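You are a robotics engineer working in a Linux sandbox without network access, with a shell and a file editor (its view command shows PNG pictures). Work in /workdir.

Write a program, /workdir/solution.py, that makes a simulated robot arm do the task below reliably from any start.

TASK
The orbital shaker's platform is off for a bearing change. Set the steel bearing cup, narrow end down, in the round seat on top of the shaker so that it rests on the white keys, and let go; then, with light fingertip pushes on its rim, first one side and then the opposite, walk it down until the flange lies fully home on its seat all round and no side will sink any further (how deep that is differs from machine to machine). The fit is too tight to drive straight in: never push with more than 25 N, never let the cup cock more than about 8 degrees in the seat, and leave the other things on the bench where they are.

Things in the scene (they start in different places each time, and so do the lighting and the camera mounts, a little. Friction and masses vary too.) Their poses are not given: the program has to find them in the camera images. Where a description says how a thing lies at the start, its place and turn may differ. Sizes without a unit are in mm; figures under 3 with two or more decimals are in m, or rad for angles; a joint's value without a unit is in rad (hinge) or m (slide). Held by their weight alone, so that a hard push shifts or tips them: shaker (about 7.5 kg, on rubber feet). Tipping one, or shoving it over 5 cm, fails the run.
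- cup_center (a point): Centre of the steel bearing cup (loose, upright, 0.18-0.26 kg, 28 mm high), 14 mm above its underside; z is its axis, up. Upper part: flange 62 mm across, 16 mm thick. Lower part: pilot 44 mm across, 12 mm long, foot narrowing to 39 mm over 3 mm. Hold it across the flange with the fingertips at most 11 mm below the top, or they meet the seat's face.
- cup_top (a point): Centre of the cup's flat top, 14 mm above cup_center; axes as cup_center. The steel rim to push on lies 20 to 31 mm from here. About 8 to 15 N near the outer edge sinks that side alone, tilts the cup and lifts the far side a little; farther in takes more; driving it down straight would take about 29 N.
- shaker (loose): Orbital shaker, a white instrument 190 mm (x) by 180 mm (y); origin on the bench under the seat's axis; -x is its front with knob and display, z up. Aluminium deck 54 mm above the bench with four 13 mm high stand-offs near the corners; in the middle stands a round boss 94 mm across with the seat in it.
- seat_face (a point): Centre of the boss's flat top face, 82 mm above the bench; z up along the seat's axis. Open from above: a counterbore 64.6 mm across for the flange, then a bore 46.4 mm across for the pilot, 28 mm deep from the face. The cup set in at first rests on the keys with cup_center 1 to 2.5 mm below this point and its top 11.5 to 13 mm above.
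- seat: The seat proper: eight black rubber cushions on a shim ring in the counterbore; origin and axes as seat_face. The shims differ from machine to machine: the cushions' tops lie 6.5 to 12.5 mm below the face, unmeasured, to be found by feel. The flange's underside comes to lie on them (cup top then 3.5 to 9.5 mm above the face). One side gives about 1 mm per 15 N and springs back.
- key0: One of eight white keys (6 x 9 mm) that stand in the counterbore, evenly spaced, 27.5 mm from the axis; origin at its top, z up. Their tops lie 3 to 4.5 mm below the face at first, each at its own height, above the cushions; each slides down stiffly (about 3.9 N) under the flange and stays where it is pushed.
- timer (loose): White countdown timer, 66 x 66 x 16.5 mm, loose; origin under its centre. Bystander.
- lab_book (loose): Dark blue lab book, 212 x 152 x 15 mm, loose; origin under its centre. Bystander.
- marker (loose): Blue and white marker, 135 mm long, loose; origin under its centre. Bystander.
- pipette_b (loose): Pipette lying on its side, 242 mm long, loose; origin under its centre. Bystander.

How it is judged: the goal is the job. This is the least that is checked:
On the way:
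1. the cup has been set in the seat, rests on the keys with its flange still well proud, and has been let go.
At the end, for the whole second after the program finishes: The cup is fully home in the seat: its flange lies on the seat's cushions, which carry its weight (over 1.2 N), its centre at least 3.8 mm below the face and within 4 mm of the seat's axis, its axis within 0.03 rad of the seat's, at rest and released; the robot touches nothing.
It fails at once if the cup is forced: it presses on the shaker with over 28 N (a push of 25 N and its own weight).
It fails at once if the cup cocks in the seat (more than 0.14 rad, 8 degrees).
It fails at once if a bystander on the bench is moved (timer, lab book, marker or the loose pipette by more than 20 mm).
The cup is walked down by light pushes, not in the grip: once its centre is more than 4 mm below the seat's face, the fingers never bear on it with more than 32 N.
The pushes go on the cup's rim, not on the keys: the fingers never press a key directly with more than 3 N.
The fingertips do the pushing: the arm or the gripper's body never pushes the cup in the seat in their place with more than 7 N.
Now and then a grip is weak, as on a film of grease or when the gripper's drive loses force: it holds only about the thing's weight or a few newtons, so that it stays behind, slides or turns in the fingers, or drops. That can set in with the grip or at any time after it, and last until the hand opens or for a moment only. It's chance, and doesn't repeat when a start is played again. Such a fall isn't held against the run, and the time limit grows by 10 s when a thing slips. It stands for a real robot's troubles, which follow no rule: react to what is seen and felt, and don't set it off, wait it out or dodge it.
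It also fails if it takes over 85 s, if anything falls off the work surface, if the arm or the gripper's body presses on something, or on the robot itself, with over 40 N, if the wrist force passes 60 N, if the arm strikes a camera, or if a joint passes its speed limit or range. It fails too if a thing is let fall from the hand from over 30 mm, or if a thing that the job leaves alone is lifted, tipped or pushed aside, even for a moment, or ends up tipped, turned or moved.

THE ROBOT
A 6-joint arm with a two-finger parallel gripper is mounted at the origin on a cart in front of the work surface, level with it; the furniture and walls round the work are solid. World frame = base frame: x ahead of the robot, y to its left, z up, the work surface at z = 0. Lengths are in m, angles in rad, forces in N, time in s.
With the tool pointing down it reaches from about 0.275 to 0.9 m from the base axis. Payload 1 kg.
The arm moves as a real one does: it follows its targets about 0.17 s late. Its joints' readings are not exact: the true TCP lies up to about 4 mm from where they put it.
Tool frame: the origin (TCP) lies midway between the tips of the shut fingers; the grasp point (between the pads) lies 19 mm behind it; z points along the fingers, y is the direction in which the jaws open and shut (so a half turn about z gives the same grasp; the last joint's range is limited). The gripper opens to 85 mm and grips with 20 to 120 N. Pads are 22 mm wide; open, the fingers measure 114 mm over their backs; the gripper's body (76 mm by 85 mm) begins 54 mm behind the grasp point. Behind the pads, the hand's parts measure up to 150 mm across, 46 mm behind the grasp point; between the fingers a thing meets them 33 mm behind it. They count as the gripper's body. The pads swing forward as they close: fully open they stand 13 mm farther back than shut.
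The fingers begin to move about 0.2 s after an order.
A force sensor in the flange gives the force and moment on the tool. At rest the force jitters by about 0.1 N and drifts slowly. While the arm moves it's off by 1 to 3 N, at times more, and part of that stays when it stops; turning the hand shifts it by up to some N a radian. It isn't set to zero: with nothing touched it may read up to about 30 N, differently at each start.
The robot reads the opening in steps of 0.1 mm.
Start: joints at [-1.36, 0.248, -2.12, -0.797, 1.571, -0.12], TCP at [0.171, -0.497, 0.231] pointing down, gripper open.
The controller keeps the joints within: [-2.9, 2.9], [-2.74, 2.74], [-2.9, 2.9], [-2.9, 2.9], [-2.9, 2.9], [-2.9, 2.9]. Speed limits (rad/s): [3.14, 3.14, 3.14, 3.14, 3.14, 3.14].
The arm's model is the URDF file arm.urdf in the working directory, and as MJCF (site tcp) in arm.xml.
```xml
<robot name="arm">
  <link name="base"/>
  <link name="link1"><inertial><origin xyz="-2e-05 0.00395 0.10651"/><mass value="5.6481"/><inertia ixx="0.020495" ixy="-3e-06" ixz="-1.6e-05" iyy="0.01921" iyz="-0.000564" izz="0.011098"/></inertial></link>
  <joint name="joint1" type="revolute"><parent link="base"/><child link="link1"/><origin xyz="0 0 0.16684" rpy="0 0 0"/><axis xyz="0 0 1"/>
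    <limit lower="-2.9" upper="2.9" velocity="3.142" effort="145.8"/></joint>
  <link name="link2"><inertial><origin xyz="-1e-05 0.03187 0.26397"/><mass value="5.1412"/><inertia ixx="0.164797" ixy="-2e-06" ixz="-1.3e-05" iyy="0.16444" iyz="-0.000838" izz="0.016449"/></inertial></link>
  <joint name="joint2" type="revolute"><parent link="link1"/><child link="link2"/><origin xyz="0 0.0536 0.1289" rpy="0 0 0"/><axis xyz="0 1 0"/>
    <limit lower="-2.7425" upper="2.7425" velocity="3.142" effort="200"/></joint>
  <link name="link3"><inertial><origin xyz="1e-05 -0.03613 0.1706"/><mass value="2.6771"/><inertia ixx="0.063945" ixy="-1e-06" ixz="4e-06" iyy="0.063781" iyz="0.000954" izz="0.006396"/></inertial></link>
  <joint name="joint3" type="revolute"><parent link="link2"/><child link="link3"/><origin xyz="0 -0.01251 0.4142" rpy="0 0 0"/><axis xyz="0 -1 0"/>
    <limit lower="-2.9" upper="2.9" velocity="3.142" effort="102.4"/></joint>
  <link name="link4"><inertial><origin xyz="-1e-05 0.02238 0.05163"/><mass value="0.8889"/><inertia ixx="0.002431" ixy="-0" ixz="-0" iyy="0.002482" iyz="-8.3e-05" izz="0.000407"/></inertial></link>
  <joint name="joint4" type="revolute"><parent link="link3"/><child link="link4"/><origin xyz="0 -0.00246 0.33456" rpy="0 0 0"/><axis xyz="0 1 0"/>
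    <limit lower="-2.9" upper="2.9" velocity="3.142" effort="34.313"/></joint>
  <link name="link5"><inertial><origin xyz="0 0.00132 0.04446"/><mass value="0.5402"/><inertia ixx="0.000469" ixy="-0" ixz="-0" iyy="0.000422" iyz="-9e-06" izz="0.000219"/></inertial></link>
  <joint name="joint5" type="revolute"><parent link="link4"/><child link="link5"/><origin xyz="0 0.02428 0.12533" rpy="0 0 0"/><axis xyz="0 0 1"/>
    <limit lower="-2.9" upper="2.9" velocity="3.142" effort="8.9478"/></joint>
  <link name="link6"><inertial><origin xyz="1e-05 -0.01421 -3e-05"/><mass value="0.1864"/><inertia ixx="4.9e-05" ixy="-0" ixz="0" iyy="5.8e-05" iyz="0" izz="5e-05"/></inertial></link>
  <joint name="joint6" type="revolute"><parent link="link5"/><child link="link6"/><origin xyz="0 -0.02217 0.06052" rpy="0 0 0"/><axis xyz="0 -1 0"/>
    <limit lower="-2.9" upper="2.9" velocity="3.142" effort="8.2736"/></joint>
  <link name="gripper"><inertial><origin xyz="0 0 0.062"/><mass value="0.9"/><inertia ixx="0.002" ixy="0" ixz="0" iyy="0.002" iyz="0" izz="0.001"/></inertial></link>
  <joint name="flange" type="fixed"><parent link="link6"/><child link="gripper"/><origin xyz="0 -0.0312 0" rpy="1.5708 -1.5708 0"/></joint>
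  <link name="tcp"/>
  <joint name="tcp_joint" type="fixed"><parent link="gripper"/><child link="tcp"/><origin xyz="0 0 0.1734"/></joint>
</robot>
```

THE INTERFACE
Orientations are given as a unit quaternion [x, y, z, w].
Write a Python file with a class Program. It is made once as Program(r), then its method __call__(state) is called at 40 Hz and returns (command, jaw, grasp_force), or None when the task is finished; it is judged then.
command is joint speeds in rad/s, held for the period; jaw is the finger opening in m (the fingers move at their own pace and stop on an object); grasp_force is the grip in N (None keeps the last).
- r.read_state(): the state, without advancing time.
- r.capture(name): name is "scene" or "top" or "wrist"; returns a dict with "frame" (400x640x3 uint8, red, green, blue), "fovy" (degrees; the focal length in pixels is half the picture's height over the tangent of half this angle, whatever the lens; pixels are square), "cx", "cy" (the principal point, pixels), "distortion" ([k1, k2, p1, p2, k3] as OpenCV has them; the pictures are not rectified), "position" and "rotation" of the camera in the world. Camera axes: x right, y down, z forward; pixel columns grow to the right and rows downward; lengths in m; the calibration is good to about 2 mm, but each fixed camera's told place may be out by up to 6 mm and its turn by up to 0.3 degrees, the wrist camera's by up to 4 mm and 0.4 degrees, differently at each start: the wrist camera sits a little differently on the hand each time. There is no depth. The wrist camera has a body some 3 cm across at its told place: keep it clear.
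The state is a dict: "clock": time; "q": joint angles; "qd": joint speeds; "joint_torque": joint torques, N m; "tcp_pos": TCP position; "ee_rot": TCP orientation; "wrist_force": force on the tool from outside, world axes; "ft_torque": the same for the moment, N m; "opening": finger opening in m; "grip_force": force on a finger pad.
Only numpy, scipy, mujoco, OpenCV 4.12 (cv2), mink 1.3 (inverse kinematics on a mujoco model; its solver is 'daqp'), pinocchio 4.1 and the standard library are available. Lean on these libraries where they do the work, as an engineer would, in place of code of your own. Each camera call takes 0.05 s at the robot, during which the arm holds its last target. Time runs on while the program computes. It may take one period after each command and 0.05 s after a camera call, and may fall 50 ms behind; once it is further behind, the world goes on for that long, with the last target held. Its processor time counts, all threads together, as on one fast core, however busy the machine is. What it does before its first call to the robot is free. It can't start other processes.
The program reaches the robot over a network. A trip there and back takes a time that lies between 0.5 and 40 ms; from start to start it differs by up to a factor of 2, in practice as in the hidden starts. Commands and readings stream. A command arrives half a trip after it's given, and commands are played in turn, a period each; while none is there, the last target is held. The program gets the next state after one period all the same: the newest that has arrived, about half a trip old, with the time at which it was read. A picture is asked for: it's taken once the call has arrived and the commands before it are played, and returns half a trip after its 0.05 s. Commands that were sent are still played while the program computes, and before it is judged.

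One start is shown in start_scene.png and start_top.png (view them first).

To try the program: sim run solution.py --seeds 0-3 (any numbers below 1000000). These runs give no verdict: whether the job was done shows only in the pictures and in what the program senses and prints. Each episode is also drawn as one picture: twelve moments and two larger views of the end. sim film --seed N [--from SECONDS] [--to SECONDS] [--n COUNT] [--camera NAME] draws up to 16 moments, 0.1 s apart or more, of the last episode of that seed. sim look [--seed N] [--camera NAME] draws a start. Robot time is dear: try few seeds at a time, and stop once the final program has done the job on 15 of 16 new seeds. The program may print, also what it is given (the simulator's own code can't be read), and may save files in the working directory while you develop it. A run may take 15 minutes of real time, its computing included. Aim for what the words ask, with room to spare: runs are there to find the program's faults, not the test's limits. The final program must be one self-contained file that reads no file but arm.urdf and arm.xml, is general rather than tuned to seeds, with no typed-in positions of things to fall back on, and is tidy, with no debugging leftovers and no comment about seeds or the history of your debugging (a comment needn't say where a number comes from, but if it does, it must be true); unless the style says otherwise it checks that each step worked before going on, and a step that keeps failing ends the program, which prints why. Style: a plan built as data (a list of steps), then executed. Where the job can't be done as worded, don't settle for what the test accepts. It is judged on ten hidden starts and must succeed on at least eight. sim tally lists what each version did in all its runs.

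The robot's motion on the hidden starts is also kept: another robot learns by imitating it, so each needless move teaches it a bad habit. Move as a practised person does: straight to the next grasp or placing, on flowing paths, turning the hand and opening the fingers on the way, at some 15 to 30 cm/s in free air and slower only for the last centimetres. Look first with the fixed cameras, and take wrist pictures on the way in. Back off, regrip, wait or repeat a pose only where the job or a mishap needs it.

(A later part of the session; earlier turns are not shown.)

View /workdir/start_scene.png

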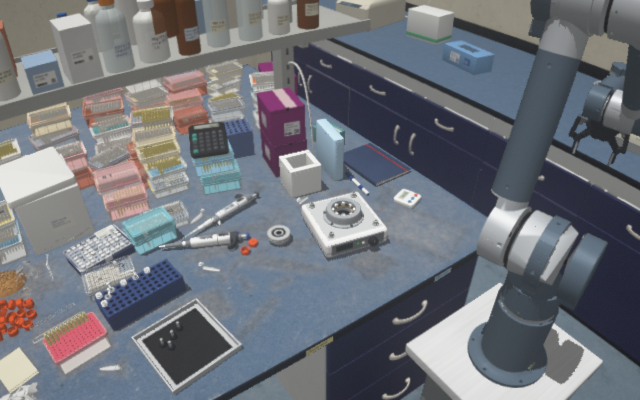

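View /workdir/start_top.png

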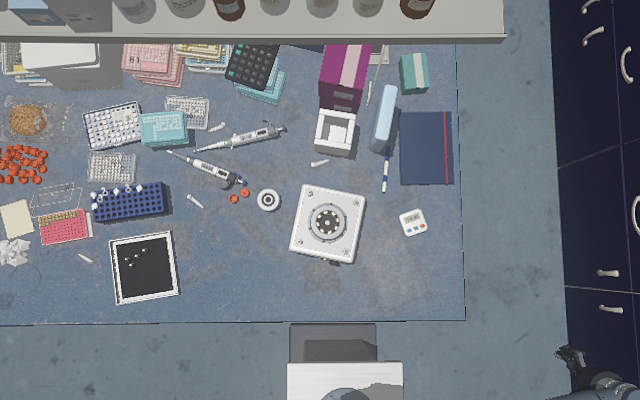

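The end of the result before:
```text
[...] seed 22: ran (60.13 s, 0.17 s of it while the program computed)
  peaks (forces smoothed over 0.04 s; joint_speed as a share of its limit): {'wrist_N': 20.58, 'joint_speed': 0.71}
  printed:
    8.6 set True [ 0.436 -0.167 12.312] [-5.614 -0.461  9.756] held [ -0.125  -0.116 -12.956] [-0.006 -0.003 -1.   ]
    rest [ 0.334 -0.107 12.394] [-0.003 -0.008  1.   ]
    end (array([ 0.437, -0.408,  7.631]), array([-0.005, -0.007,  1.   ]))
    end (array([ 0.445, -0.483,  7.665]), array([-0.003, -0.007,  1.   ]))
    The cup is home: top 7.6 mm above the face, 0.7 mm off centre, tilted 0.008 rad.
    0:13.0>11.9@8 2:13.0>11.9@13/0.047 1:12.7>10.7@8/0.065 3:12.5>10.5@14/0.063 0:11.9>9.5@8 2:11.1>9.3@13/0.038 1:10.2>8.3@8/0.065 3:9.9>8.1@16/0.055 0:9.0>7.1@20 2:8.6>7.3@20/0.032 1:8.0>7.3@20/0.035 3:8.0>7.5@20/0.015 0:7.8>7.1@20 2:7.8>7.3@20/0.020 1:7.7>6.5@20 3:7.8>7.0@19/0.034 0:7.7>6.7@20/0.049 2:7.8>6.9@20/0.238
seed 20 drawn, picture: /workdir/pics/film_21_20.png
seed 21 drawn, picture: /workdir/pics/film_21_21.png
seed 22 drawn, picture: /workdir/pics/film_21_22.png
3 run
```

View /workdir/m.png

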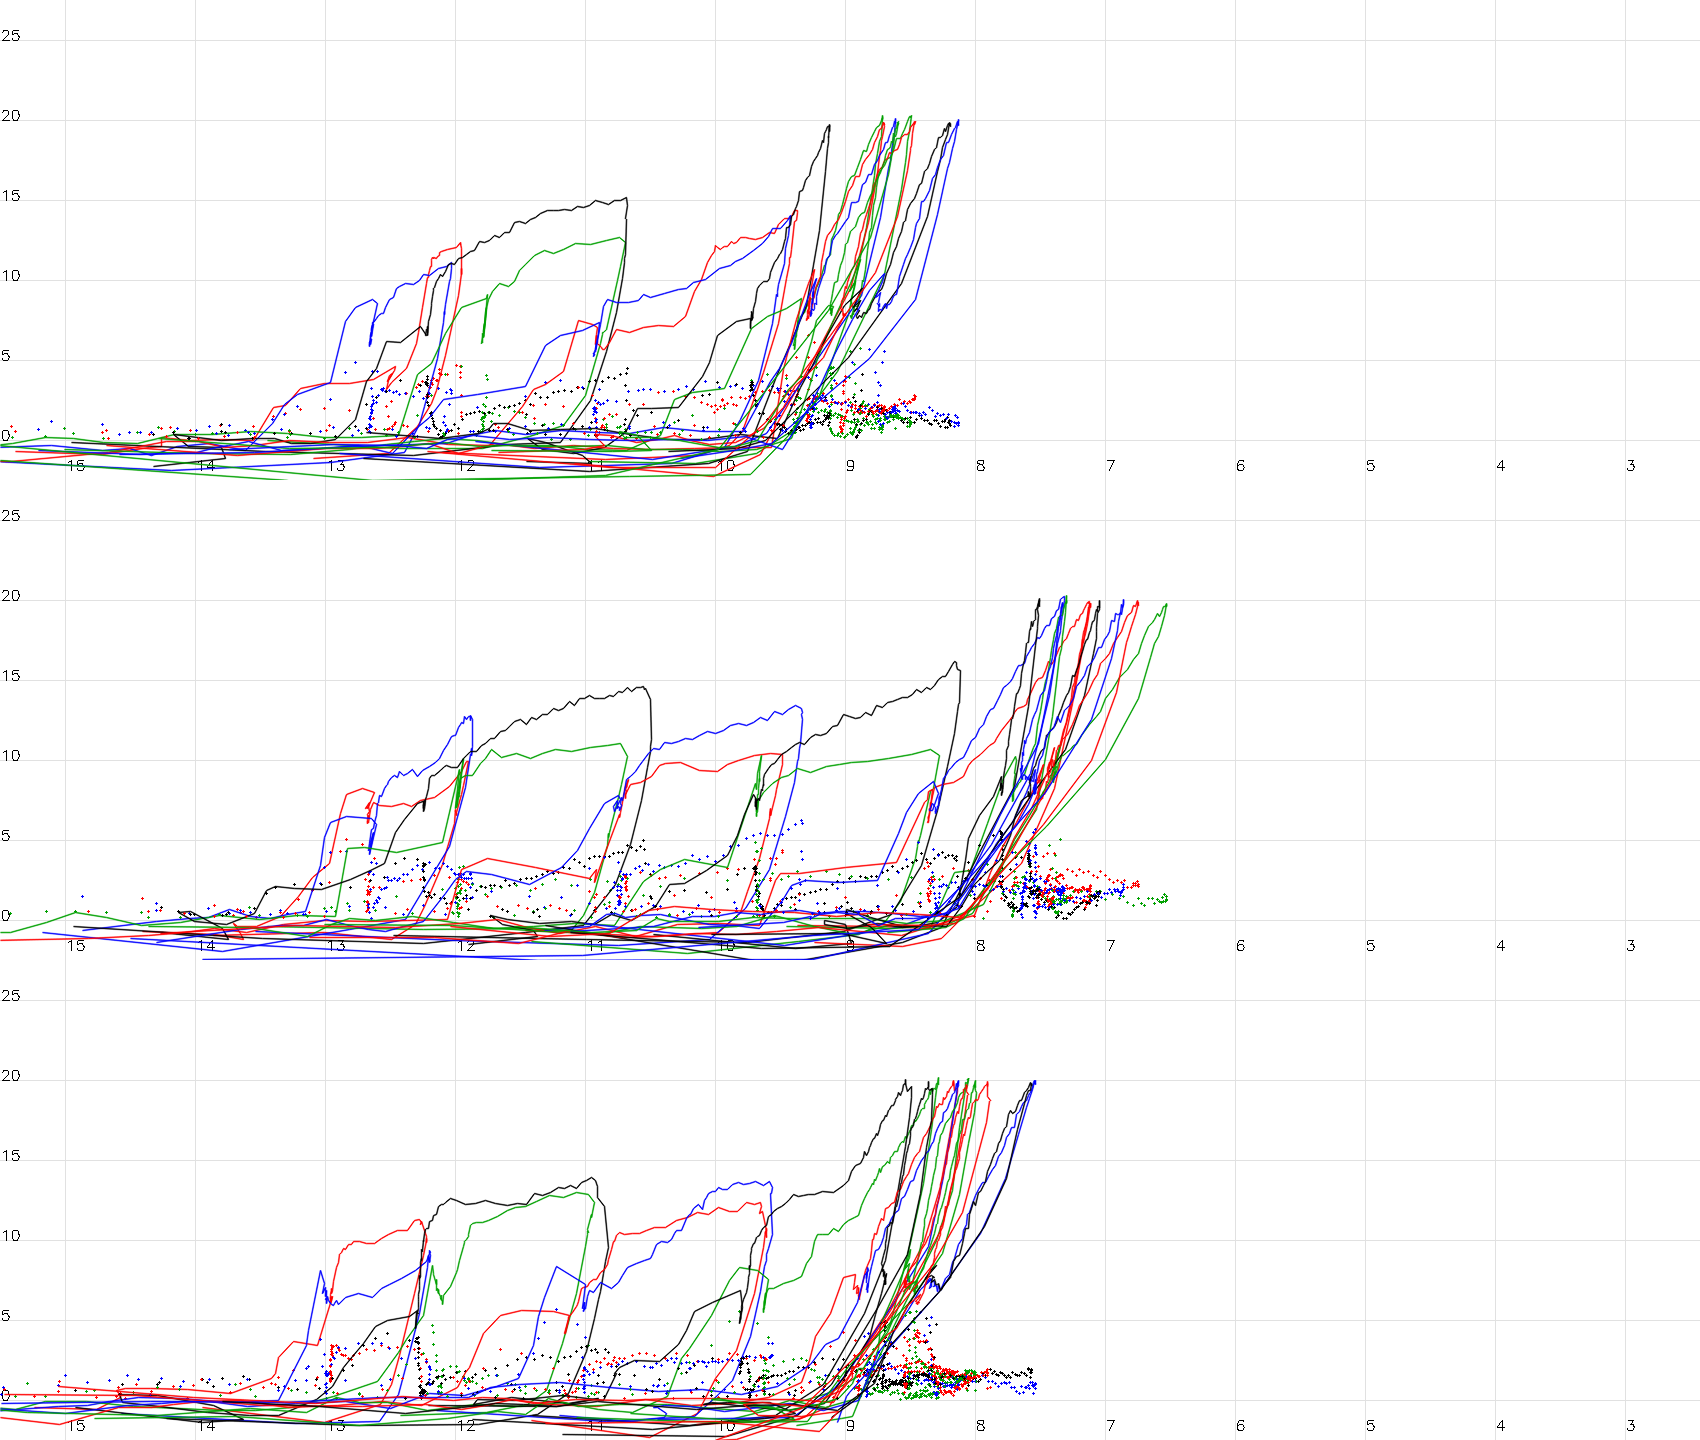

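```bash
cd /workdir && cat solution.py
```

```bash
cd /workdir && sim run solution.py --seeds 100-103
```

```text
"""Set the bearing cup in the shaker's seat and walk it home with fingertip pushes.

The top camera finds cup and seat roughly. The wrist camera, calibrated against the fingertips,
refines both on the way in. The cup is then pushed down in pairs of opposite pushes, each pair
square to the last and only one stride deeper, which bounds the tilt, until all four sides
merely spring.
"""
from collections import Counter, namedtuple

import cv2
import mujoco
import numpy as np
from scipy.interpolate import BSpline
from scipy.ndimage import map_coordinates, uniform_filter1d
from scipy.optimize import least_squares
from scipy.spatial.transform import Rotation

cv2.setNumThreads(1)

# The plan: each name is a method of Program. A step that meets a fault is followed by the
# fault's remedy: some extra steps, then the plan from the named step (None: the same step).
PLAN = ["calibrate", "survey", "reach", "grip", "carry", "set_down", "let_go",
        "shut_fingers", "walk_down", "withdraw"]
REMEDIES = {
    "bad picture": ([], None),
    "cup astray": (["put_back", "find_cup"], "reach"),
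    "cup shifted": ([], "carry"),
    "cup askew": (["reach", "grip", "look_at_seat"], "carry"),
    "seat missed": (["look_at_seat"], "carry"),
    "not home": ([], "walk_down"),
}
MAX_REMEDIES = 3

MM = 1e-3
DT = 0.025
UP = np.array([0.0, 0.0, 1.0])

# The robot
START_JOINTS = np.array([-1.36, 0.248, -2.12, -0.797, 1.571, -0.12])
JOINT_LIMIT = np.array([2.9, 2.74, 2.9, 2.9, 2.9, 2.9]) - 0.03
JOINT_SPEED = 2.5
JOINT_GIVE = np.array([0.9, 0.58, 1.5, 4.0, 6.0, 0.0]) * 1e-3   # rad per N m of outside load
SERVO_LEAD = 0.08           # s that the targets run ahead, against the arm's lag
SERVO_LAG = 0.09            # s of lag that remain
TIP_HALF_SIZE = (11 * MM, 7 * MM)               # of the shut fingertips, along tool x and y

# Free motion
TRAVEL_SPEED = 0.28
SIGHTING_SPEED = 0.14       # faster blurs the wrist pictures
CLOSE_IN_SPEED = 0.05
ACCELERATION = 0.7
TURN_SPEED = 2.3
LEAN_SPEED = 1.0
BUMP_FORCE = 12.0

# The parts. The cup's place is always that of the centre of its top.
CUP_HEIGHT = 28 * MM
CUP_RADIUS = 31 * MM
FACE_HEIGHT = 82 * MM
FIRST_REST = 12.5 * MM      # cup top above the face when it lies on the untouched keys
HUNG_UP = 18 * MM           # any higher, and it has not entered the seat

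# Their looks from above. Bands: (outer radius in mm, brightness).
# Rings: (radius, depth below the top, +1 if it is lighter outside, else -1).
BEARING_BANDS = ((8, 0), (12.7, 1), (18.3, 0), (22, 1))
CUP_BANDS = BEARING_BANDS + ((31, 1), (33, 0.5))
SEAT_BANDS = ((7, 0.9), (23, 0), (32.3, 0.5), (44, 0.85))
DECK_BANDS = SEAT_BANDS + ((54, 0.8), (62, 1))
CUP_RINGS = ((18.3 * MM, 0, 1), (12.7 * MM, 0, -1))
SEAT_RINGS = ((32.35 * MM, 0, 1), (6.35 * MM, 24 * MM, -1))

# Carrying
OPEN_JAW = 77 * MM
GRIP_FORCE = 60.0
GRIP_DEPTH = 8.5 * MM       # fingertips below the cup's top
CARRY_HEIGHT = FACE_HEIGHT + CUP_HEIGHT + 22 * MM
SEAT_VIEW_DISTANCE = 68 * MM                    # this far short of the seat, the cup hides none of it
SET_FORCE = 5.0
MAX_LEAN = 1.1              # of a fallen cup that can still be picked up

# Pushing
RIM_RADIUS = 21 * MM        # where the fingertips' inner edge bears
HOP_ACCELERATION = 0.4
LANDING_SPEED = 10 * MM
PRESS_SPEED = 14 * MM
CREEP_SPEED = 2 * MM
CREEP_GAIN = 3.0            # added speed per m of depth still to go
FORCE_GAIN = 1.0 * MM       # speed per N still missing
SIDE_YIELD = 0.4 * MM       # sideways speed per N of sideways load
LET_OFF = 2.0               # N per period
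TOUCH_FORCE = 3.0
EASY_FORCE = 8.0            # less than this sinks no side
PUSH_FORCE = 19.5
FIRST_STRIDE = 1.1 * MM
STRIDE = 1.4 * MM
SPRING_TRAVEL = 1.0 * MM    # a side that is home gives less than this under a full push
MAX_PAIRS = 14

Pose = namedtuple("Pose", "centre axis")
Stroke = namedtuple("Stroke", "resisted touch bottom")


class Fault(Exception):
    """A step's check has failed. kind names the remedy; without one the program ends."""

    def __init__(self, kind, why):
        super().__init__(why)
        self.kind = kind


def unit(v):
    return v / np.linalg.norm(v, axis=-1, keepdims=True)


def flat(v):
    return at_height(v, 0.0)


def at_height(point, z):
    return np.array([point[0], point[1], z])


def heading(yaw):
    return np.array([np.cos(yaw), np.sin(yaw), 0.0])


def bearing(v):
    return np.arctan2(v[1], v[0])


def tilt_of(axis):
    """The rotation vector that takes the vertical to axis."""
    return np.cross(UP, axis) / np.sinc(tilt_angle(axis) / np.pi)


def tilt_angle(axis):
    return np.arccos(np.clip(axis[2], -1, 1))


def hand_rotation(yaw, lean=(0, 0, 0)):
    """The hand pointing down with its camera towards yaw, then leant by a rotation vector."""
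    return (Rotation.from_rotvec(lean) * Rotation.from_euler("xz", [np.pi, yaw])).as_matrix()


def tip_setback(opening):
    """How far the fingertips stand behind the TCP, taking the pads to swing on a link."""
    link, offset = 57.5 * MM, 5.5 * MM
    return np.sqrt(link**2 - offset**2) - np.sqrt(link**2 - (opening / 2 - offset) ** 2)


def pad_outline():
    """Edges of the fully open pads in the tool frame: points, tangents, directions to the light."""
    inner, stripe, tip = 42.4, 44.3, -13.0
    edges = (((6, inner, tip), (-6, inner, tip), (0, -1, 0)),
             ((-11, inner, -20), (-11, inner, -42), (0, -1, 0)),
             ((11, stripe, -17), (11, stripe, -46), (0, 1, 0)))
    rows = [np.array([point * MM, unit(np.subtract(end, start)), light]) * [1, side, 1]
            for side in (-1, 1) for start, end, light in edges for point in np.linspace(start, end, 14)]
    return np.array(rows).transpose(1, 0, 2)


def timed_path(controls, min_time, end_speed=0.0, slow_zones=(), acceleration=ACCELERATION):
    """One point per period along the B-spline of the control points, starting from rest.

    slow_zones holds pairs of a distance from the end and the top speed within it.
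    """
    degree = min(3, len(controls) - 1)
    knots = np.r_[[0] * degree, np.linspace(0, 1, len(controls) - degree + 1), [1] * degree]
    curve = BSpline(knots, np.array(controls), degree)(np.linspace(0, 1, 300))
    arc = np.r_[0, np.cumsum(np.linalg.norm(np.diff(curve, axis=0), axis=1) + 1e-9)]
    s = np.linspace(0, arc[-1], 300)
    points = np.stack([np.interp(s, arc, c) for c in curve.T], 1)
    bend = np.linalg.norm(np.gradient(np.gradient(points, s, axis=0), s, axis=0), axis=1)
    cap = np.minimum(TRAVEL_SPEED, np.sqrt(1.5 * acceleration / (bend + 1e-6)))
    for distance, top_speed in slow_zones:
        cap = np.where(s > s[-1] - distance, np.minimum(cap, top_speed), cap)
    cap[0], cap[-1] = 0.0, end_speed
    speed = np.sqrt((cap**2 + 2 * acceleration * np.abs(s[:, None] - s)).min(1))
    t = np.r_[0, np.cumsum(2 * np.diff(s) / (speed[1:] + speed[:-1]))]
    t *= max(1.0, min_time / t[-1])
    ticks = np.arange(-1, np.ceil(t[-1] / DT) + 5) * DT
    done = np.interp(ticks, t, s) + end_speed * np.maximum(ticks - t[-1], 0)
    done = uniform_filter1d(done, 5, mode="nearest")
    done = done[:np.searchsorted(done, s[-1] - 1e-7) + 1]
    return np.stack([np.interp(done, s, c) for c in points.T], 1)


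class View:
    """One picture with its camera model."""

    def __init__(self, shot):
        self.rgb = shot["frame"]
        self.gray = cv2.cvtColor(self.rgb, cv2.COLOR_RGB2GRAY).astype(np.float32)
        self.focal = self.gray.shape[0] / 2 / np.tan(np.radians(shot["fovy"]) / 2)
        self.principal = np.array([shot["cx"], shot["cy"]])
        self.distortion = np.array(shot["distortion"], float)
        self.pos = np.array(shot["position"], float)
        self.rot = Rotation.from_quat(shot["rotation"]).as_matrix()

    def project(self, points):
        local = (points - self.pos) @ self.rot
        x, y = local[..., 0] / local[..., 2], local[..., 1] / local[..., 2]
        k1, k2, p1, p2, k3 = self.distortion
        r2 = x * x + y * y
        gain = 1 + r2 * (k1 + r2 * (k2 + r2 * k3))
        u = x * gain + 2 * p1 * x * y + p2 * (r2 + 2 * x * x)
        v = y * gain + 2 * p2 * x * y + p1 * (r2 + 2 * y * y)
        return np.stack([u, v], -1) * self.focal + self.principal

    def rays(self, pixels):
        """Unit directions in the world through the pixels."""
        ideal = cv2.undistortPoints((pixels - self.principal) / self.focal, np.eye(3), self.distortion)
        return unit(np.c_[ideal.reshape(-1, 2), np.ones(len(ideal))]) @ self.rot.T

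    def plan_view(self, image, centre, reach, step, axis=UP):
        """The image resampled on a grid round centre, square to axis, and the grid's world points."""
        ticks = np.arange(-round(reach / step), round(reach / step) + 1) * step
        x, y, _ = Rotation.from_rotvec(tilt_of(axis)).as_matrix().T
        grid = centre + ticks[:, None, None] * x + ticks[None, :, None] * y
        pixels = self.project(grid).astype(np.float32)
        return cv2.remap(image, pixels, None, cv2.INTER_LINEAR, borderMode=cv2.BORDER_REPLICATE), grid

    def spot(self, bands, centre, reach, step, axis=UP):
        """Best match of a pattern of concentric bands in the plane through centre: (place, score)."""
        radii, shades = np.array(bands, np.float32).T
        n = int(radii[-1] * MM / step)
        ticks = np.arange(-n, n + 1) * step / MM
        band = np.searchsorted(radii, np.hypot(ticks[:, None], ticks[None, :]))
        template = cv2.GaussianBlur(shades[np.minimum(band, len(radii) - 1)], (0, 0), 0.8)
        image, grid = self.plan_view(self.gray, centre, reach + n * step, step, axis)
        scores = cv2.matchTemplate(image, template, cv2.TM_CCOEFF_NORMED)
        i, j = np.unravel_index(scores.argmax(), scores.shape)
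        return grid[i + n, j + n], float(scores[i, j])

    def strongest_edges(self, pixels, normals, reach):
        """Offset in pixels and height of the steepest rise in brightness along each normal."""
        t = np.arange(-reach - 1, reach + 1.01, 0.5)
        probes = pixels[:, None] + t[None, :, None] * normals[:, None]
        line = map_coordinates(self.gray, [probes[..., 1], probes[..., 0]], order=1, mode="nearest")
        rise = (line[:, 4:] - line[:, :-4] + line[:, 3:-1] - line[:, 1:-3]) / 2
        rows, k = np.arange(len(rise)), np.clip(rise.argmax(1), 1, rise.shape[1] - 2)
        before, peak, after = rise[rows, k - 1], rise[rows, k], rise[rows, k + 1]
        fraction = 0.5 * (before - after) / np.minimum(before - 2 * peak + after, -1e-6)
        return t[2:-2][k] + 0.5 * np.clip(fraction, -1, 1), peak

    def fit_edges(self, model, guess, spread, reaches):
        """Fit a model's outline to the picture's dark-to-light edges.

        model(x) gives world points on the outline, their tangents, and directions to the light
        side. spread is the expected error of guess; reaches are the search widths in pixels.
        Returns x and, for each point, whether an edge lies on it.
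        """
        x = guess
        for reach in reaches:
            points, tangents, to_light = model(x)
            pixels = self.project(points)
            along = self.project(points + 0.1 * MM * tangents) - pixels
            across = self.project(points + 0.1 * MM * to_light) - pixels
            normals = unit(along[:, ::-1] * [1, -1])
            normals *= np.sign((across * normals).sum(1))[:, None]
            offsets, strength = self.strongest_edges(pixels, normals, reach)
            edges, seen = pixels + offsets[:, None] * normals, strength > 12

            def misfit(y):
                return ((self.project(model(y)[0]) - edges) * normals).sum(1)

            x = least_squares(lambda y: np.r_[misfit(y) * seen, 0.5 * (y - guess) / spread], x,
                              x_scale=spread, loss="cauchy", f_scale=reach / 4, max_nfev=8).x
        return x, seen & (np.abs(misfit(x)) < 1.2)

    def fit_rings(self, rings, guess, height_spread, tilt_spread, share):
        """Pose of a round part near the guessed one, or None unless that share of each ring is seen."""
        angles = np.linspace(0, 2 * np.pi, 60, endpoint=False)
        radius, depth, polarity = np.repeat(np.array(rings), len(angles), 0).T[:, :, None]
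        outward = np.tile(np.c_[np.cos(angles), np.sin(angles), 0 * angles], (len(rings), 1))
        local, tangents = radius * outward - depth * UP, np.cross(UP, outward)

        def turn(x):
            return cv2.Rodrigues(flat(x[3:]))[0]

        def model(x):
            rot = turn(x).T
            return x[:3] + local @ rot, tangents @ rot, polarity * outward @ rot

        spread = np.array([5 * MM, 5 * MM, height_spread, tilt_spread, tilt_spread])
        x, found = self.fit_edges(model, np.r_[guess.centre, tilt_of(guess.axis)[:2]], spread, (7, 3.5, 2))
        if found.reshape(len(rings), -1).mean(1).min() < share:
            return None
        return Pose(x[:3], turn(x)[:, 2])

    def cup_near(self, guess, reach, upright=False):
        """The cup's pose if it lies within reach of the guessed one."""
        place, _ = self.spot(BEARING_BANDS, guess.centre, reach, 1 * MM, guess.axis)
        height_spread, tilt_spread = (3 * MM, 0.002) if upright else (8 * MM, 0.2)
        return self.fit_rings(CUP_RINGS, Pose(place, guess.axis), height_spread, tilt_spread, 0.6)

    def seat_near(self, place):
        """The centre of the seat's face, whose height is taken from place."""
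        found, _ = self.spot(SEAT_BANDS, place, 25 * MM, 1 * MM)
        pose = self.fit_rings(SEAT_RINGS, Pose(found, UP), 0.1 * MM, 0.001, 0.4)
        return None if pose is None else at_height(pose.centre, place[2])

    def cup_anywhere(self):
        """Poses that explain the cup's dark ring, wherever it is. A slanted ring has two."""
        for contrast in (0.15, 0.35, 0.55):
            guesses = [guess for outline in self.dark_rings(contrast)
                       for guess in self.circle_poses(outline, CUP_RINGS[0][0] - 0.4 * MM)
                       if 0 < guess.centre[2] < 0.14 and tilt_angle(guess.axis) < 1.4]
            poses = [self.fit_rings(CUP_RINGS, guess, 20 * MM, 0.3, 0.7) for guess in guesses]
            if any(poses):
                return [pose for pose in poses if pose]
        return []

    def dark_rings(self, contrast):
        """Outer outlines of the dark patches that have a hole like the cup's ring."""
        shade = np.log(self.gray + 10)
        dark = (shade < cv2.blur(shade, (21, 21)) - contrast).astype(np.uint8)
        outlines, tree = cv2.findContours(dark, cv2.RETR_CCOMP, cv2.CHAIN_APPROX_NONE)
        for i, hole in enumerate(outlines):
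            outer = tree[0, i, 3]
            if outer >= 0 and len(hole) > 30 and 0.3 < cv2.contourArea(hole) / cv2.contourArea(outlines[outer]) < 0.8:
                yield outlines[outer].astype(float)

    def circle_poses(self, outline, radius):
        """The two poses of a circle of that radius that look like the outline."""
        rays = self.rays(outline)
        sight = unit(rays.mean(0))
< truncated lines 328-586 >
...) - zero
            sinking, z = (z - self.tcp[2]) / DT, self.tcp[2]
            ahead = z - SERVO_LAG * np.clip(sinking, 0, PRESS_SPEED)
            if touch is None and load[2] > TOUCH_FORCE:
                touch, floor = z, max(floor, z - stride)
            spare = limit - np.linalg.norm(load)
            resisted = touch is not None and spare < 0
            if resisted or (ahead if load[2] > EASY_FORCE else z) < floor:
                break
            if touch is None:
                aim -= LANDING_SPEED * DT
            else:
                creep = CREEP_SPEED + CREEP_GAIN * max(0.0, ahead - floor)
                hurry = 2 * FORCE_GAIN * max(0.0, EASY_FORCE - load[2])
                speed = min(PRESS_SPEED, FORCE_GAIN * (spare + 2.5), creep + hurry)
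                aim -= (speed - max(0.0, sinking - creep)) * DT
                arm.load += 0.4 * (max(0.0, ahead - aim) / arm.give - arm.load)
                arm.pos = arm.pos + SIDE_YIELD * DT * flat(load)
            arm.pos = at_height(arm.pos, aim + arm.give * arm.load)
            yield
        else:
            raise Fault(None, "a push comes to no end")
        if not resisted:
            arm.load -= 3 * LET_OFF
        for _ in range(5):
            arm.load = max(0.0, arm.load - LET_OFF)
            yield
            z = min(z, self.tcp[2])
        return Stroke(resisted, touch, z)

    def push(self, side, top, floor, stride):
        """Hop to one side of the rim, which is about at height top, and press it."""
        spot = self.rim_spot(side, top)
        yield from self.glide([at_height(self.arm.pos, max(top + 8 * MM, self.arm.pos[2])), spot + 10 * MM * UP,
                               spot + 7 * MM * UP, spot + 2 * MM * UP],
                              end_speed=LANDING_SPEED, acceleration=HOP_ACCELERATION)
        return (yield from self.press(PUSH_FORCE, floor, stride))

    def open_fingers(self):
        self.jaw, self.held, self.arm.load = OPEN_JAW, None, 0.0
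        if not (yield from self.wait(2.0, lambda: self.state["opening"] > OPEN_JAW - 7 * MM)):
            raise Fault(None, "the fingers do not open")

    # Steps of the plan

    def calibrate(self):
        """Find the wrist camera's true place on the hand from the open pads' outline."""
        view = View(self.robot.capture("wrist"))
        tcp, hand = self.tcp, Rotation.from_quat(self.state["ee_rot"]).as_matrix()
        points, tangents, to_light = pad_outline() @ hand.T
        error, found = view.fit_edges(lambda x: (tcp + points - x, tangents, to_light),
                                      np.zeros(3), np.full(3, 4 * MM), (12, 5, 2.5))
        if found.mean() < 0.5:
            raise Fault("bad picture", "the wrist camera does not see the fingertips")
        self.mount = view.rot.T @ (tcp - view.pos), view.rot.T @ hand
        self.camera_error = view.rot.T @ error

    def survey(self):
        view = View(self.robot.capture("top"))
        cup, cup_score = view.spot(CUP_BANDS, at_height(view.pos, CUP_HEIGHT), 0.48, 2.5 * MM)
        self.seat, seat_score = view.spot(DECK_BANDS, at_height(view.pos, FACE_HEIGHT), 0.4, 2.5 * MM)
        if min(cup_score, seat_score) < 0.6:
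            raise Fault("bad picture", "the top camera does not see both cup and seat")
        self.cup = Pose(cup, UP)
        self.clutter = Clutter(view, cup, self.seat)

    def reach(self):
        """Bring the open fingers round the flange, correcting the aim from wrist pictures."""
        arm, (cup, axis) = self.arm, self.cup
        upright = abs(cup[2] - CUP_HEIGHT) < 6 * MM and tilt_angle(axis) < 0.08
        if upright:
            self.cup, axis = Pose(cup, UP), UP
        looks, sightings = [0.11, 0.035], []

        def watch(left):
            if looks and np.linalg.norm(left) < looks[0]:
                looks.pop(0)
                seen = self.wrist_view().cup_near(self.cup, 25 * MM, upright)
                if seen:
                    self.cup = seen
                    sightings.append(seen)
                    return self.grasp_point()
                if not looks and not sightings:
                    raise Fault("cup astray", "the cup is not where it was seen")
            return None

        self.jaw = OPEN_JAW
        controls = [cup + 0.08 * axis, cup + 0.05 * axis, self.grasp_point()]
        if np.linalg.norm(flat(controls[0] - arm.pos)) > 0.04:
            over = at_height(controls[0], max(cup[2] + 0.09, CARRY_HEIGHT + 0.02))
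            midway = (arm.pos + 2 * over) / 3
            midway[:2] *= max(1.0, 0.42 / np.linalg.norm(midway[:2]))      # swing clear of the base
            controls = [at_height(midway, max(midway[2], over[2])), over] + controls[1 if upright else 0:]
        yield from self.glide(controls, self.grasp_yaw(), tilt_of(axis), 0.7 if upright else 0.5, watch,
                              slow_zones=[(0.06, SIGHTING_SPEED), (12 * MM, CLOSE_IN_SPEED)])
        if upright and not self.seat_seen:
            self.seat[2] = FACE_HEIGHT + self.cup.centre[2] - CUP_HEIGHT    # in the arm's own readings

    def grip(self):
        """Close the fingers until they bear on the flange or stop."""
        self.jaw, openings = 0.0, []

        def closed():
            openings.append(self.state["opening"])
            stopped = len(openings) > 16 and openings[-5] - openings[-1] < 0.3 * MM
            return stopped or self.state["grip_force"] > 0.6 * GRIP_FORCE

        yield from self.wait(2.0, closed)
        if not self.fingers_on_cup():
            raise Fault("cup astray", "the fingers have not closed on the flange")
        hand = hand_rotation(self.arm.yaw, self.arm.lean)
        self.held = Pose((self.cup.centre - self.arm.pos) @ hand, -UP)

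    def carry(self):
        """Lift the cup over to the seat, sighting the seat and checking the hold on the way."""
        arm = self.arm
        far = np.linalg.norm(flat(self.seat - arm.pos)) > 0.1
        yaw = self.yaw_towards(self.seat - arm.pos) if far else arm.yaw
        lean = self.lean_to_level(yaw)
        hover = FIRST_REST + 7 * MM
        looks = [16 * MM] if self.seat_seen else [SEAT_VIEW_DISTANCE, 16 * MM]
        last_look = -np.inf

        def goal():
            return self.tcp_for_cup_at(self.seat + hover * UP, yaw, lean)

        def watch(_):
            nonlocal last_look
            self.check_hold()
            due = looks and np.linalg.norm(flat(goal() - self.tcp)) < looks[0]
            slack = self.state["grip_force"] < 0.3 * GRIP_FORCE and self.state["clock"] > last_look + 0.4
            if not (due or slack):
                return None
            view, last_look = self.wrist_view(), self.state["clock"]
            moved = self.see_held_cup(view)
            if due:
                looks.pop(0)
                if not self.seat_seen:
                    self.sight_seat(view)
            if tilt_angle(hand_rotation(yaw, lean) @ self.held.axis) > 0.04 or (not looks and moved > 4 * MM):
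                raise Fault("cup shifted", "the cup has shifted in the fingers")
            return goal()

        end = goal()
        z = max(end[2] + CARRY_HEIGHT - FACE_HEIGHT - hover, arm.pos[2])
        controls = [at_height(end, z + 0.01), at_height(end, z), end]
        if z > arm.pos[2] + 0.015:
            out = arm.pos - 0.04 * hand_rotation(arm.yaw, arm.lean)[:, 2]
            controls = [at_height(out, max(z - 0.02, arm.pos[2])), at_height(out, z + 0.01)] + controls
        yield from self.glide(controls, yaw, lean, 0.45, watch, end_speed=LANDING_SPEED,
                              slow_zones=[(0.09, SIGHTING_SPEED), (10 * MM, CLOSE_IN_SPEED)])

    def set_down(self):
        arm = self.arm
        at_face = self.tcp_for_cup_at(self.seat, arm.yaw, arm.lean)[2]
        stroke = yield from self.press(SET_FORCE, at_face + FIRST_REST - 4 * MM)
        arm.pos, arm.load = at_height(arm.pos, stroke.bottom), 0.0
        if stroke.bottom - at_face > HUNG_UP and self.fingers_on_cup():
            raise Fault("seat missed", "the cup does not enter the seat")

    def let_go(self):
        yield from self.open_fingers()
        cup = self.wrist_view().cup_near(Pose(self.seat + FIRST_REST * UP, UP), 10 * MM)
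        if cup is None:
            raise Fault("cup astray", "the cup is not seen in the seat")
        self.cup = cup
        if not self.is_seated(cup):
            raise Fault("cup askew", "the cup does not rest on the keys")

    def shut_fingers(self):
        """Rise towards the first side, shutting the fingers as soon as they are above the cup."""
        top = self.cup.centre[2]

        def watch(_):
            if self.tcp[2] > top - 4 * MM:
                self.jaw = 0.0

        clear = max(top + 16 * MM, self.arm.pos[2])
        yield from self.glide([at_height(self.arm.pos, clear), self.rim_spot(0, top + 20 * MM),
                               self.rim_spot(0, top + 12 * MM)], watch=watch, acceleration=0.25)
        self.jaw = 0.0
        if not (yield from self.wait(2.0, lambda: self.state["opening"] < 25 * MM)):
            raise Fault(None, "the fingers do not shut")

    def walk_down(self):
        """Push opposite sides, a stride deeper with each pair, until four in a row only spring."""
        top = self.cup.centre[2]
        floor, stride = top - 4 * MM, FIRST_STRIDE
        bottoms, firm = np.full(4, np.inf), 0
        for pair in range(MAX_PAIRS):
            sides = [pair % 2, pair % 2 + 2]
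            for side in sides:
                stroke = yield from self.push(side, top, floor, stride)
                if stride < np.inf:
                    if stroke.touch is None:
                        raise Fault("cup astray", "the fingertips do not meet the cup")
                    floor, stride = stroke.touch - stride, np.inf
                springs = stroke.resisted and (stroke.touch - stroke.bottom < SPRING_TRAVEL
                                               or bottoms[side] - stroke.bottom < 0.2 * MM)
                firm = firm + 1 if springs else 0
                bottoms[side] = stroke.bottom
                if firm == 4:
                    self.cup = Pose(at_height(self.seat, stroke.touch), UP)
                    return
            level = bottoms[sides].max()
            top, floor = level + 1 * MM, level - STRIDE
        raise Fault(None, "the cup does not come to rest on the cushions")

    def withdraw(self):
        """Rise to where the camera has a free view of the cup, and check that it lies level."""
        stand = self.cup.centre + 0.045 * UP - 0.015 * heading(self.arm.yaw)
        yield from self.glide([at_height(self.arm.pos, stand[2] - 0.015), stand])
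        yield from self.wait(0.15)
        cup = self.wrist_view().cup_near(self.cup, 6 * MM)
        if cup is None:
            raise Fault("bad picture", "the cup is not seen in the seat")
        self.cup = cup
        if tilt_angle(cup.axis) > 0.03:
            raise Fault("not home", "the cup does not lie level")

    # Steps of the remedies

    def put_back(self):
        """Empty the hand. A cup that is still held is set down where it was picked up."""
        arm = self.arm
        if self.held and not (yield from self.wait(0.3, lambda: not self.fingers_on_cup())):
            down = self.grasp_point()
            z = max(arm.pos[2], CARRY_HEIGHT) if np.linalg.norm(flat(down - arm.pos)) > 0.02 else arm.pos[2]
            if np.linalg.norm(down - arm.pos) > 25 * MM:
                yield from self.glide([at_height(arm.pos, z), at_height(down, z), at_height(down, z),
                                       down + 20 * MM * UP], watch=self.check_hold, end_speed=LANDING_SPEED)
            yield from self.press(SET_FORCE, down[2] - 2 * MM)
            arm.pos = at_height(arm.pos, self.tcp[2])
        yield from self.open_fingers()

    def find_cup(self):
        """Look for the cup from here, then from higher up, then with the top camera's help."""
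        for look_further in (None, self.rise_to_look, self.look_from_above):
            if look_further:
                yield from look_further()
            yield from self.wait(0.2)
            poses = self.wrist_view().cup_anywhere()
            if poses:
                cup = yield from self.confirm_pose(poses)
                if cup and tilt_angle(cup.axis) > MAX_LEAN:
                    raise Fault(None, "the cup lies on its side")
                if cup:
                    self.cup = cup
                    return "shut_fingers" if self.is_seated(cup) else None
        raise Fault(None, "the cup is not found lying top up")

    def confirm_pose(self, poses):
        """The pose that a second picture agrees with; for a tilted cup, one from another place."""
        arm, flattest = self.arm, min(poses, key=lambda pose: tilt_angle(pose.axis))
        if tilt_angle(flattest.axis) > 0.1:
            sideways = np.cross(UP, heading(arm.yaw))
            sideways *= 0.06 if (arm.pos - flattest.centre) @ sideways < 0 else -0.06
            stand = at_height(flattest.centre - 0.05 * heading(arm.yaw) + sideways, 0.18)
            yield from self.glide([at_height(arm.pos, 0.17), stand])
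        else:
            poses = [flattest]
        yield from self.wait(0.15)
        pairs = [(np.linalg.norm(again.axis - pose.axis), again)
                 for again in self.wrist_view().cup_anywhere() for pose in poses
                 if np.linalg.norm(again.centre - pose.centre) < 12 * MM]
        mismatch, cup = min(pairs, key=lambda pair: pair[0], default=(np.inf, None))
        return cup if mismatch < 0.2 else None

    def rise_to_look(self):
        arm = self.arm
        yield from self.glide([at_height(arm.pos, 0.17), at_height(arm.pos - 0.07 * heading(arm.yaw), 0.22)])

    def look_from_above(self):
        """Swing the arm out of the top camera's way, then go over to what it shows."""
        arm = self.arm
        aside = at_height(0.42 * heading(bearing(self.seat) - 1.2), 0.23)
        yield from self.glide([aside], bearing(aside))
        yield from self.wait(0.2)
        view = View(self.robot.capture("top"))
        place, score = view.spot(CUP_BANDS, at_height(view.pos, CUP_HEIGHT), 0.48, 2.5 * MM)
        if score < 0.6 or not 0.28 < np.linalg.norm(place[:2]) < 0.8:
            raise Fault(None, "the cup is not found lying top up within reach")
        yield from self.glide([(arm.pos + at_height(1.3 * place, 0.23)) / 2, at_height(place, 0.18)], bearing(place))

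    def look_at_seat(self):
        """Hold the cup short of the seat and sight the seat afresh."""
        arm = self.arm
        lean = self.lean_to_level(arm.yaw)
        short = at_height(self.seat - SEAT_VIEW_DISTANCE * heading(arm.yaw), CARRY_HEIGHT)
        stand = self.tcp_for_cup_at(short, arm.yaw, lean)
        lifted = at_height(arm.pos, stand[2])
        yield from self.glide([lifted, lifted, stand], lean=lean, watch=self.check_hold)
        yield from self.wait(0.2)
        view = self.wrist_view()
        self.see_held_cup(view)
        self.sight_seat(view)
```

```text
seed 100: ran (47.83 s)
  peaks (forces smoothed over 0.04 s; joint_speed as a share of its limit): {'wrist_N': 20.32, 'joint_speed': 0.43}
  printed:
    The cup is home: top 7.8 mm above the face, 0.5 mm off centre, tilted 0.004 rad.
seed 101: ran (44.58 s, 0.05 s of it while the program computed)
  peaks (forces smoothed over 0.04 s; joint_speed as a share of its limit): {'wrist_N': 20.74, 'joint_speed': 0.3}
  printed:
    The cup is home: top 9.4 mm above the face, 0.6 mm off centre, tilted 0.001 rad.
seed 102: ran (51.42 s)
  peaks (forces smoothed over 0.04 s; joint_speed as a share of its limit): {'wrist_N': 20.44, 'joint_speed': 0.26}
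  printed:
    The cup is home: top 6.7 mm above the face, 0.8 mm off centre, tilted 0.003 rad.
seed 103: ran (59.12 s)
  peaks (forces smoothed over 0.04 s; joint_speed as a share of its limit): {'wrist_N': 20.5, 'joint_speed': 0.48}
  printed:
    The cup is home: top 4.2 mm above the face, 1.0 mm off centre, tilted 0.009 rad.
seed 100 drawn, picture: /workdir/pics/film_25_100.png
seed 101 drawn, picture: /workdir/pics/film_25_101.png
seed 102 drawn, picture: /workdir/pics/film_25_102.png
seed 103 drawn, picture: /workdir/pics/film_25_103.png
4 run
```

View /workdir/pics/film_25_103.png

```bash
cd /workdir && sed -n 326,590p solution.py
```

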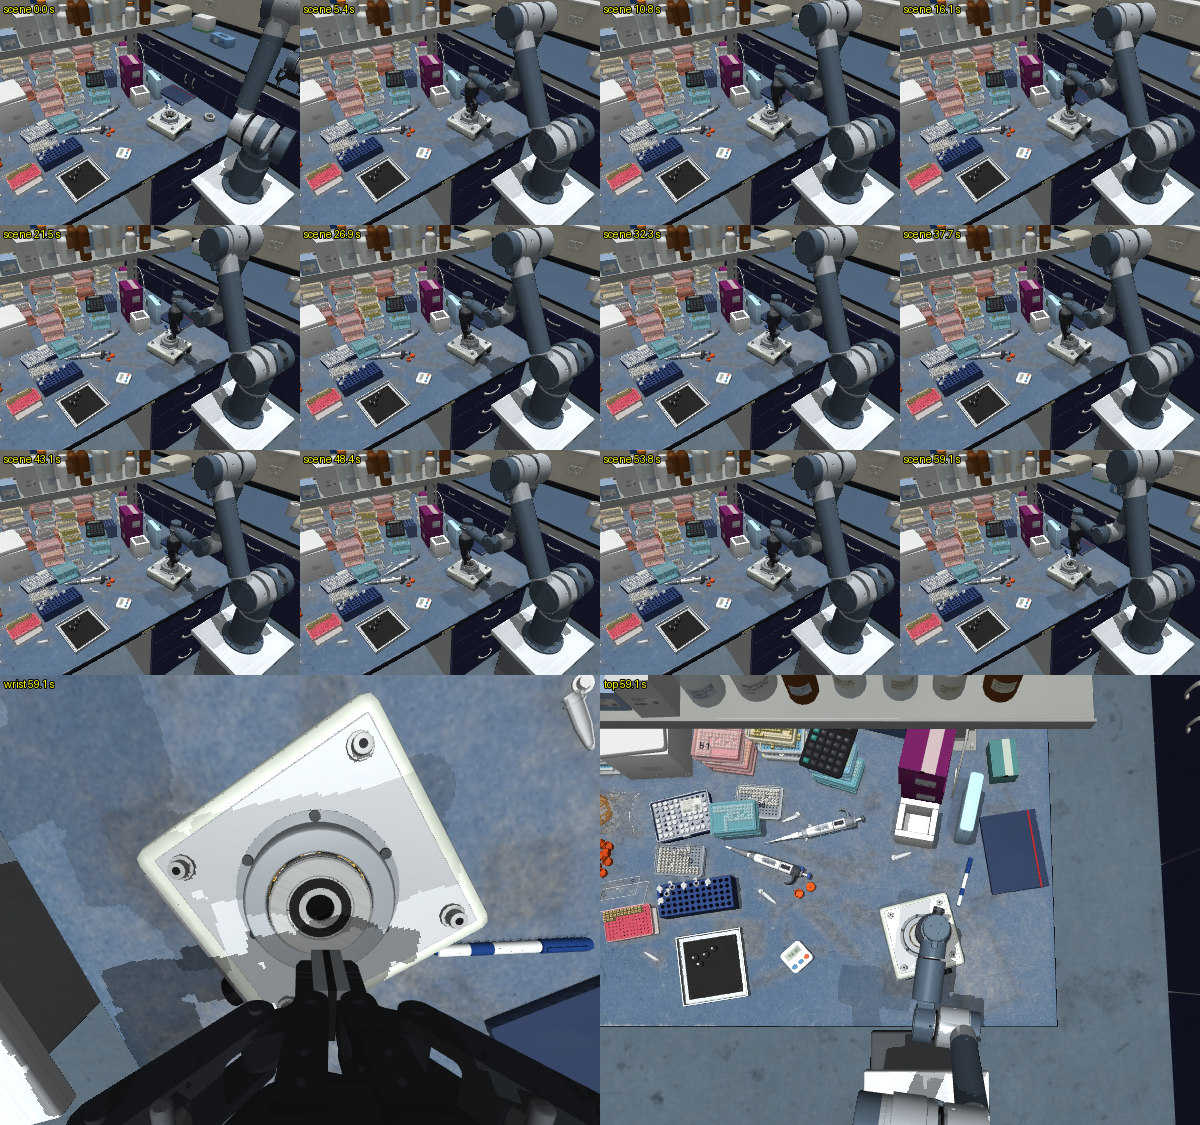

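```text
        rays = self.rays(outline)
        sight = unit(rays.mean(0))
        across = Rotation.from_rotvec(tilt_of(-sight)).as_matrix()[:, :2]
        points = 1000 * (rays @ across) / (rays @ sight)[:, None]
        middle, (minor, major), degrees = cv2.fitEllipse(points.astype(np.float32))
        centre = self.pos + (1000 * sight + across @ middle) * 2 * radius / major
        facing = min(1.0, minor / major)
        sideways = across @ heading(np.radians(degrees))[:2] * np.sqrt(1 - facing**2)
        return [Pose(centre, sign * sideways - facing * sight) for sign in (-1, 1)]


class Clutter:
    """Where things stand on the bench, as the top camera saw it."""

    STEP = 2.5 * MM

    def __init__(self, view, cup, seat):
        image, grid = view.plan_view(view.rgb, at_height(seat, CUP_HEIGHT), 0.55, self.STEP)
        self.origin = grid[0, 0, :2]
        to_cup = np.linalg.norm((grid - cup)[..., :2], axis=-1)
        colour = np.log(cv2.blur(image, (3, 3)).astype(np.float32) + 10)
        change = colour - np.median(colour[(to_cup > 40 * MM) & (to_cup < 75 * MM)], axis=0)
        brighter, bluer = change.mean(-1), change[..., 2] - change[..., 0]
        white, vivid, dark_blue = brighter > 0.22, np.abs(bluer) > 0.5, (brighter < -0.2) & (bluer > 0.12)
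        taken = (white | vivid | dark_blue) & (to_cup > CUP_RADIUS + 7 * MM)
        self.room = cv2.distanceTransform((~taken).astype(np.uint8), cv2.DIST_L2, 3) * self.STEP

    def clear_yaw(self, cup, wanted):
        """The yaw nearest to the wanted one that leaves the open fingers room beside the cup."""
        fingers = np.array([(x, side * y, 0) for x in (-14, 0, 14) for y in (44, 52, 60)
                            for side in (-1, 1)]) * MM

        def merit(yaw):
            cells = ((cup + fingers @ hand_rotation(yaw).T)[:, :2] - self.origin) / self.STEP
            room = map_coordinates(self.room, cells.T, order=1, mode="nearest")
            return min(room.min(), 12 * MM) + 0.3 * np.minimum(room, 12 * MM).mean() - 5 * MM * abs(yaw - wanted)

        return max(wanted + np.radians(np.arange(-90, 91, 10)), key=merit)


class Arm:
    """Turns the wanted hand pose (pos, yaw, lean) and downward load into joint speeds."""

    def __init__(self):
        self.model = mujoco.MjModel.from_xml_path("arm.xml")
        self.data = mujoco.MjData(self.model)
        self.q = self.braced = self.target = START_JOINTS
        self.pos, rot = self.forward(self.q)
        self.yaw = bearing(rot[:, 0])
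        self.lean = np.zeros(3)
        self.load = 0.0
        self.give = 0.0                             # vertical compliance at the TCP, m per N
        self.last, self.pace = np.r_[self.pos, self.yaw], np.zeros(4)

    def forward(self, q):
        self.data.qpos[:] = q
        mujoco.mj_kinematics(self.model, self.data)
        mujoco.mj_comPos(self.model, self.data)
        return self.data.site_xpos[0].copy(), self.data.site_xmat[0].reshape(3, 3).copy()

    def command(self):
        now = np.r_[self.pos, self.yaw]
        self.last, self.pace = now, now - self.last
        goal, jacobian = hand_rotation(self.yaw, self.lean), np.zeros((6, 6))
        for _ in range(2):
            pos, rot = self.forward(self.q)
            mujoco.mj_jacSite(self.model, self.data, jacobian[:3], jacobian[3:], 0)
            error = np.r_[self.pos - pos, Rotation.from_matrix(goal @ rot.T).as_rotvec()]
            self.q = self.q + np.linalg.solve(jacobian, error)

        # Each joint is wound up by what it will give under the load, so the push stays vertical.
        self.give = JOINT_GIVE @ jacobian[2] ** 2
        braced = self.q - JOINT_GIVE * jacobian[2] * self.load
        target = np.clip(braced + SERVO_LEAD * (braced - self.braced) / DT, -JOINT_LIMIT, JOINT_LIMIT)
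        speeds = (target - self.target) / DT
        speeds /= max(1.0, np.abs(speeds).max() / JOINT_SPEED)
        self.braced, self.target = braced, self.target + speeds * DT
        return speeds


class Program:
    def __init__(self, r):
        self.arm = Arm()
        self.robot = r
        self.state = None
        self.forces = []
        self.jaw = 85 * MM
        self.mount = None           # the hand's pose in the wrist camera's told frame
        self.camera_error = None    # the wrist camera's true place in that frame
        self.clutter = None
        self.cup = None             # Pose in the world, where it last lay
        self.held = None            # Pose in the tool frame, while it is in the fingers
        self.seat = None
        self.seat_seen = False      # by the wrist camera
        self.script = self.execute()

    def __call__(self, state):
        self.state = state
        self.forces.append(np.array(state["wrist_force"]))
        try:
            next(self.script)
        except StopIteration:
            return None
        return self.arm.command(), self.jaw, GRIP_FORCE

    def execute(self):
        """Run the plan. A step yields once a period and may return the step to go on with."""
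        todo, faults = list(PLAN), Counter()
        while todo:
            name = todo.pop(0)
            try:
                skip_to = yield from getattr(self, name)() or ()
                if skip_to:
                    todo = PLAN[PLAN.index(skip_to):]
            except Fault as fault:
                yield from self.halt()
                faults[fault.kind] += 1
                if fault.kind not in REMEDIES or faults[fault.kind] > MAX_REMEDIES:
                    print(f"Giving up at '{name}': {fault}.")
                    return
                print(f"At '{name}': {fault}; trying again.")
                extra, resume_at = REMEDIES[fault.kind]
                todo = extra + (PLAN[PLAN.index(resume_at):] if resume_at else [name] + todo)
        offset = (self.cup.centre - self.seat) / MM
        print(f"The cup is home: top {offset[2]:.1f} mm above the face, {np.hypot(*offset[:2]):.1f} mm off centre, "
              f"tilted {tilt_angle(self.cup.axis):.3f} rad.")

    # Senses

    @property
    def tcp(self):
        return np.array(self.state["tcp_pos"])

    def force(self, periods):
        return np.mean(self.forces[-periods:], axis=0)

    def wrist_view(self):
        """A wrist picture with the camera's true place, and the hand's pose at its moment."""
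        view = View(self.robot.capture("wrist"))
        view.tcp, view.hand = view.pos + view.rot @ self.mount[0], view.rot @ self.mount[1]
        view.pos = view.pos + view.rot @ self.camera_error
        return view

    def fingers_on_cup(self):
        return abs(self.state["opening"] - 2 * CUP_RADIUS) < 7 * MM

    def check_hold(self, _=None):
        if not self.fingers_on_cup():
            raise Fault("cup astray", "the cup has slipped out of the fingers")

    def sight_seat(self, view):
        seat = view.seat_near(self.seat)
        if seat is None:
            raise Fault("seat missed", "the wrist camera does not see the seat")
        self.seat, self.seat_seen = seat, True

    def see_held_cup(self, view):
        """Update the cup's pose in the hand; returns a bound on how far its foot has moved there."""
        expected = Pose(view.tcp + view.hand @ self.held.centre, view.hand @ self.held.axis)
        cup = view.cup_near(expected, 14 * MM)
        if cup is None:
            raise Fault("cup astray", "the cup is not seen between the fingers")
        was, self.held = self.held, Pose((cup.centre - view.tcp) @ view.hand, cup.axis @ view.hand)
        turned = np.linalg.norm(self.held.axis - was.axis)
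        if tilt_angle(-self.held.axis) > 0.35 or self.held.centre[2] > 3 * MM:
            raise Fault("cup astray", "the cup has slipped too far in the fingers")
        return np.linalg.norm(self.held.centre - was.centre) + turned * CUP_HEIGHT

    def is_seated(self, cup):
        offset = cup.centre - self.seat
        return (self.seat_seen and np.linalg.norm(offset[:2]) < 2.6 * MM and offset[2] < HUNG_UP
                and tilt_angle(cup.axis) < 0.05)

    # Geometry

    def yaw_towards(self, direction):
        """The yaw that puts the camera on that side of the hand, within the last joint's range."""
        radial = bearing(self.cup.centre)
        turn = (bearing(direction) - radial + np.pi) % (2 * np.pi) - np.pi
        return radial + np.clip(turn, -2.4, 2.4)

    def grasp_yaw(self):
        """Jaws across the level diameter of a tilted cup, else clear of the things beside it."""
        cup, axis = self.cup
        if tilt_angle(axis) > 0.12:
            return self.yaw_towards(-axis)
        if np.linalg.norm(flat(cup - self.seat)) < CUP_RADIUS:
            return self.arm.yaw
        yaw = self.yaw_towards(self.seat - cup)
        if cup[2] < CUP_HEIGHT + 10 * MM:
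            yaw = self.clutter.clear_yaw(cup, yaw)
        wrist = yaw - bearing(cup)
        return yaw - np.pi * np.sign(wrist) if abs(wrist) > 2.6 else yaw

    def grasp_point(self):
        return self.cup.centre - (GRIP_DEPTH + tip_setback(2 * CUP_RADIUS)) * self.cup.axis

    def lean_to_level(self, yaw):
        """The lean of the hand that makes a cup that has turned in the fingers hang level."""
        axis = hand_rotation(yaw) @ self.held.axis
        return -tilt_of(axis) if tilt_angle(axis) > 0.03 else np.zeros(3)

    def tcp_for_cup_at(self, place, yaw, lean):
        return place - hand_rotation(yaw, lean) @ self.held.centre

    def rim_spot(self, side, z):
        """Where the TCP stands for a push on one of the four sides."""
        out = heading(self.arm.yaw + side * np.pi / 2)
        return at_height(self.seat, z) + out * (RIM_RADIUS + TIP_HALF_SIZE[side % 2])

    # Motions

    def wait(self, seconds, until=lambda: False):
        for _ in range(round(seconds / DT)):
            if until():
                return True
            yield
        return False

    def halt(self):
        arm, pace = self.arm, self.arm.pace
        for share in np.linspace(1, 0, int(np.linalg.norm(pace[:3]) / DT**2 / 1.5) + 3)[1:]:
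            arm.pos, arm.yaw, arm.load = arm.pos + share * pace[:3], arm.yaw + share * pace[3], share * arm.load
            yield

    def glide(self, controls, yaw=None, lean=(0, 0, 0), turn_by=0.8, watch=None, **timing):
        """Follow a smooth path, turning the hand to yaw and lean within the share turn_by of its time.

        watch(way left) is called each period and may return a better place for the path's end.
        """
        arm = self.arm
        start_yaw, turn = arm.yaw, 0.0 if yaw is None else yaw - arm.yaw
        start_lean, tip = arm.lean, lean - arm.lean
        turn_time = 1.5 * max(abs(turn) / TURN_SPEED, np.linalg.norm(tip) / LEAN_SPEED)
        path = timed_path([arm.pos, *controls], turn_time / turn_by, **timing)
        wanted, eased, shift = np.zeros((3, 3))
        for i, point in enumerate(path):
            if i > 16 and self.force(2)[2] - self.forces[-8][2] > BUMP_FORCE:
                arm.pos, arm.pace = self.tcp, np.zeros(4)
                raise Fault("cup astray", "the hand has bumped into something")
            better = watch(path[-1] - point) if watch else None
            if better is not None:
                wanted = better - path[-1]
            eased = eased + 0.3 * (wanted - eased)
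            shift = shift + 0.3 * (eased - shift)
            u = min(1.0, (i + 1) / (turn_by * len(path)))
            turned = u * u * (3 - 2 * u)
            arm.pos, arm.yaw, arm.lean = point + shift, start_yaw + turned * turn, start_lean + turned * tip
            arm.load = max(0.0, arm.load - LET_OFF)
            yield

    def press(self, limit, floor, stride=np.inf):
        """Move down until the load reaches limit, or the TCP floor or stride below first touch.

        The arm is a lagging spring: once the load may start the keys sliding it only creeps on,
        and it lets off ahead of the floor, or it would drive the cup past it.
        """
        arm = self.arm
        zero, touch, z, aim = self.force(8), None, self.tcp[2], arm.pos[2]
        for _ in range(round(6 / DT)):
            load = self.force(2) - zero
            sinking, z = (z - self.tcp[2]) / DT, self.tcp[2]
            ahead = z - SERVO_LAG * np.clip(sinking, 0, PRESS_SPEED)
            if touch is None and load[2] > TOUCH_FORCE:
                touch, floor = z, max(floor, z - stride)
```

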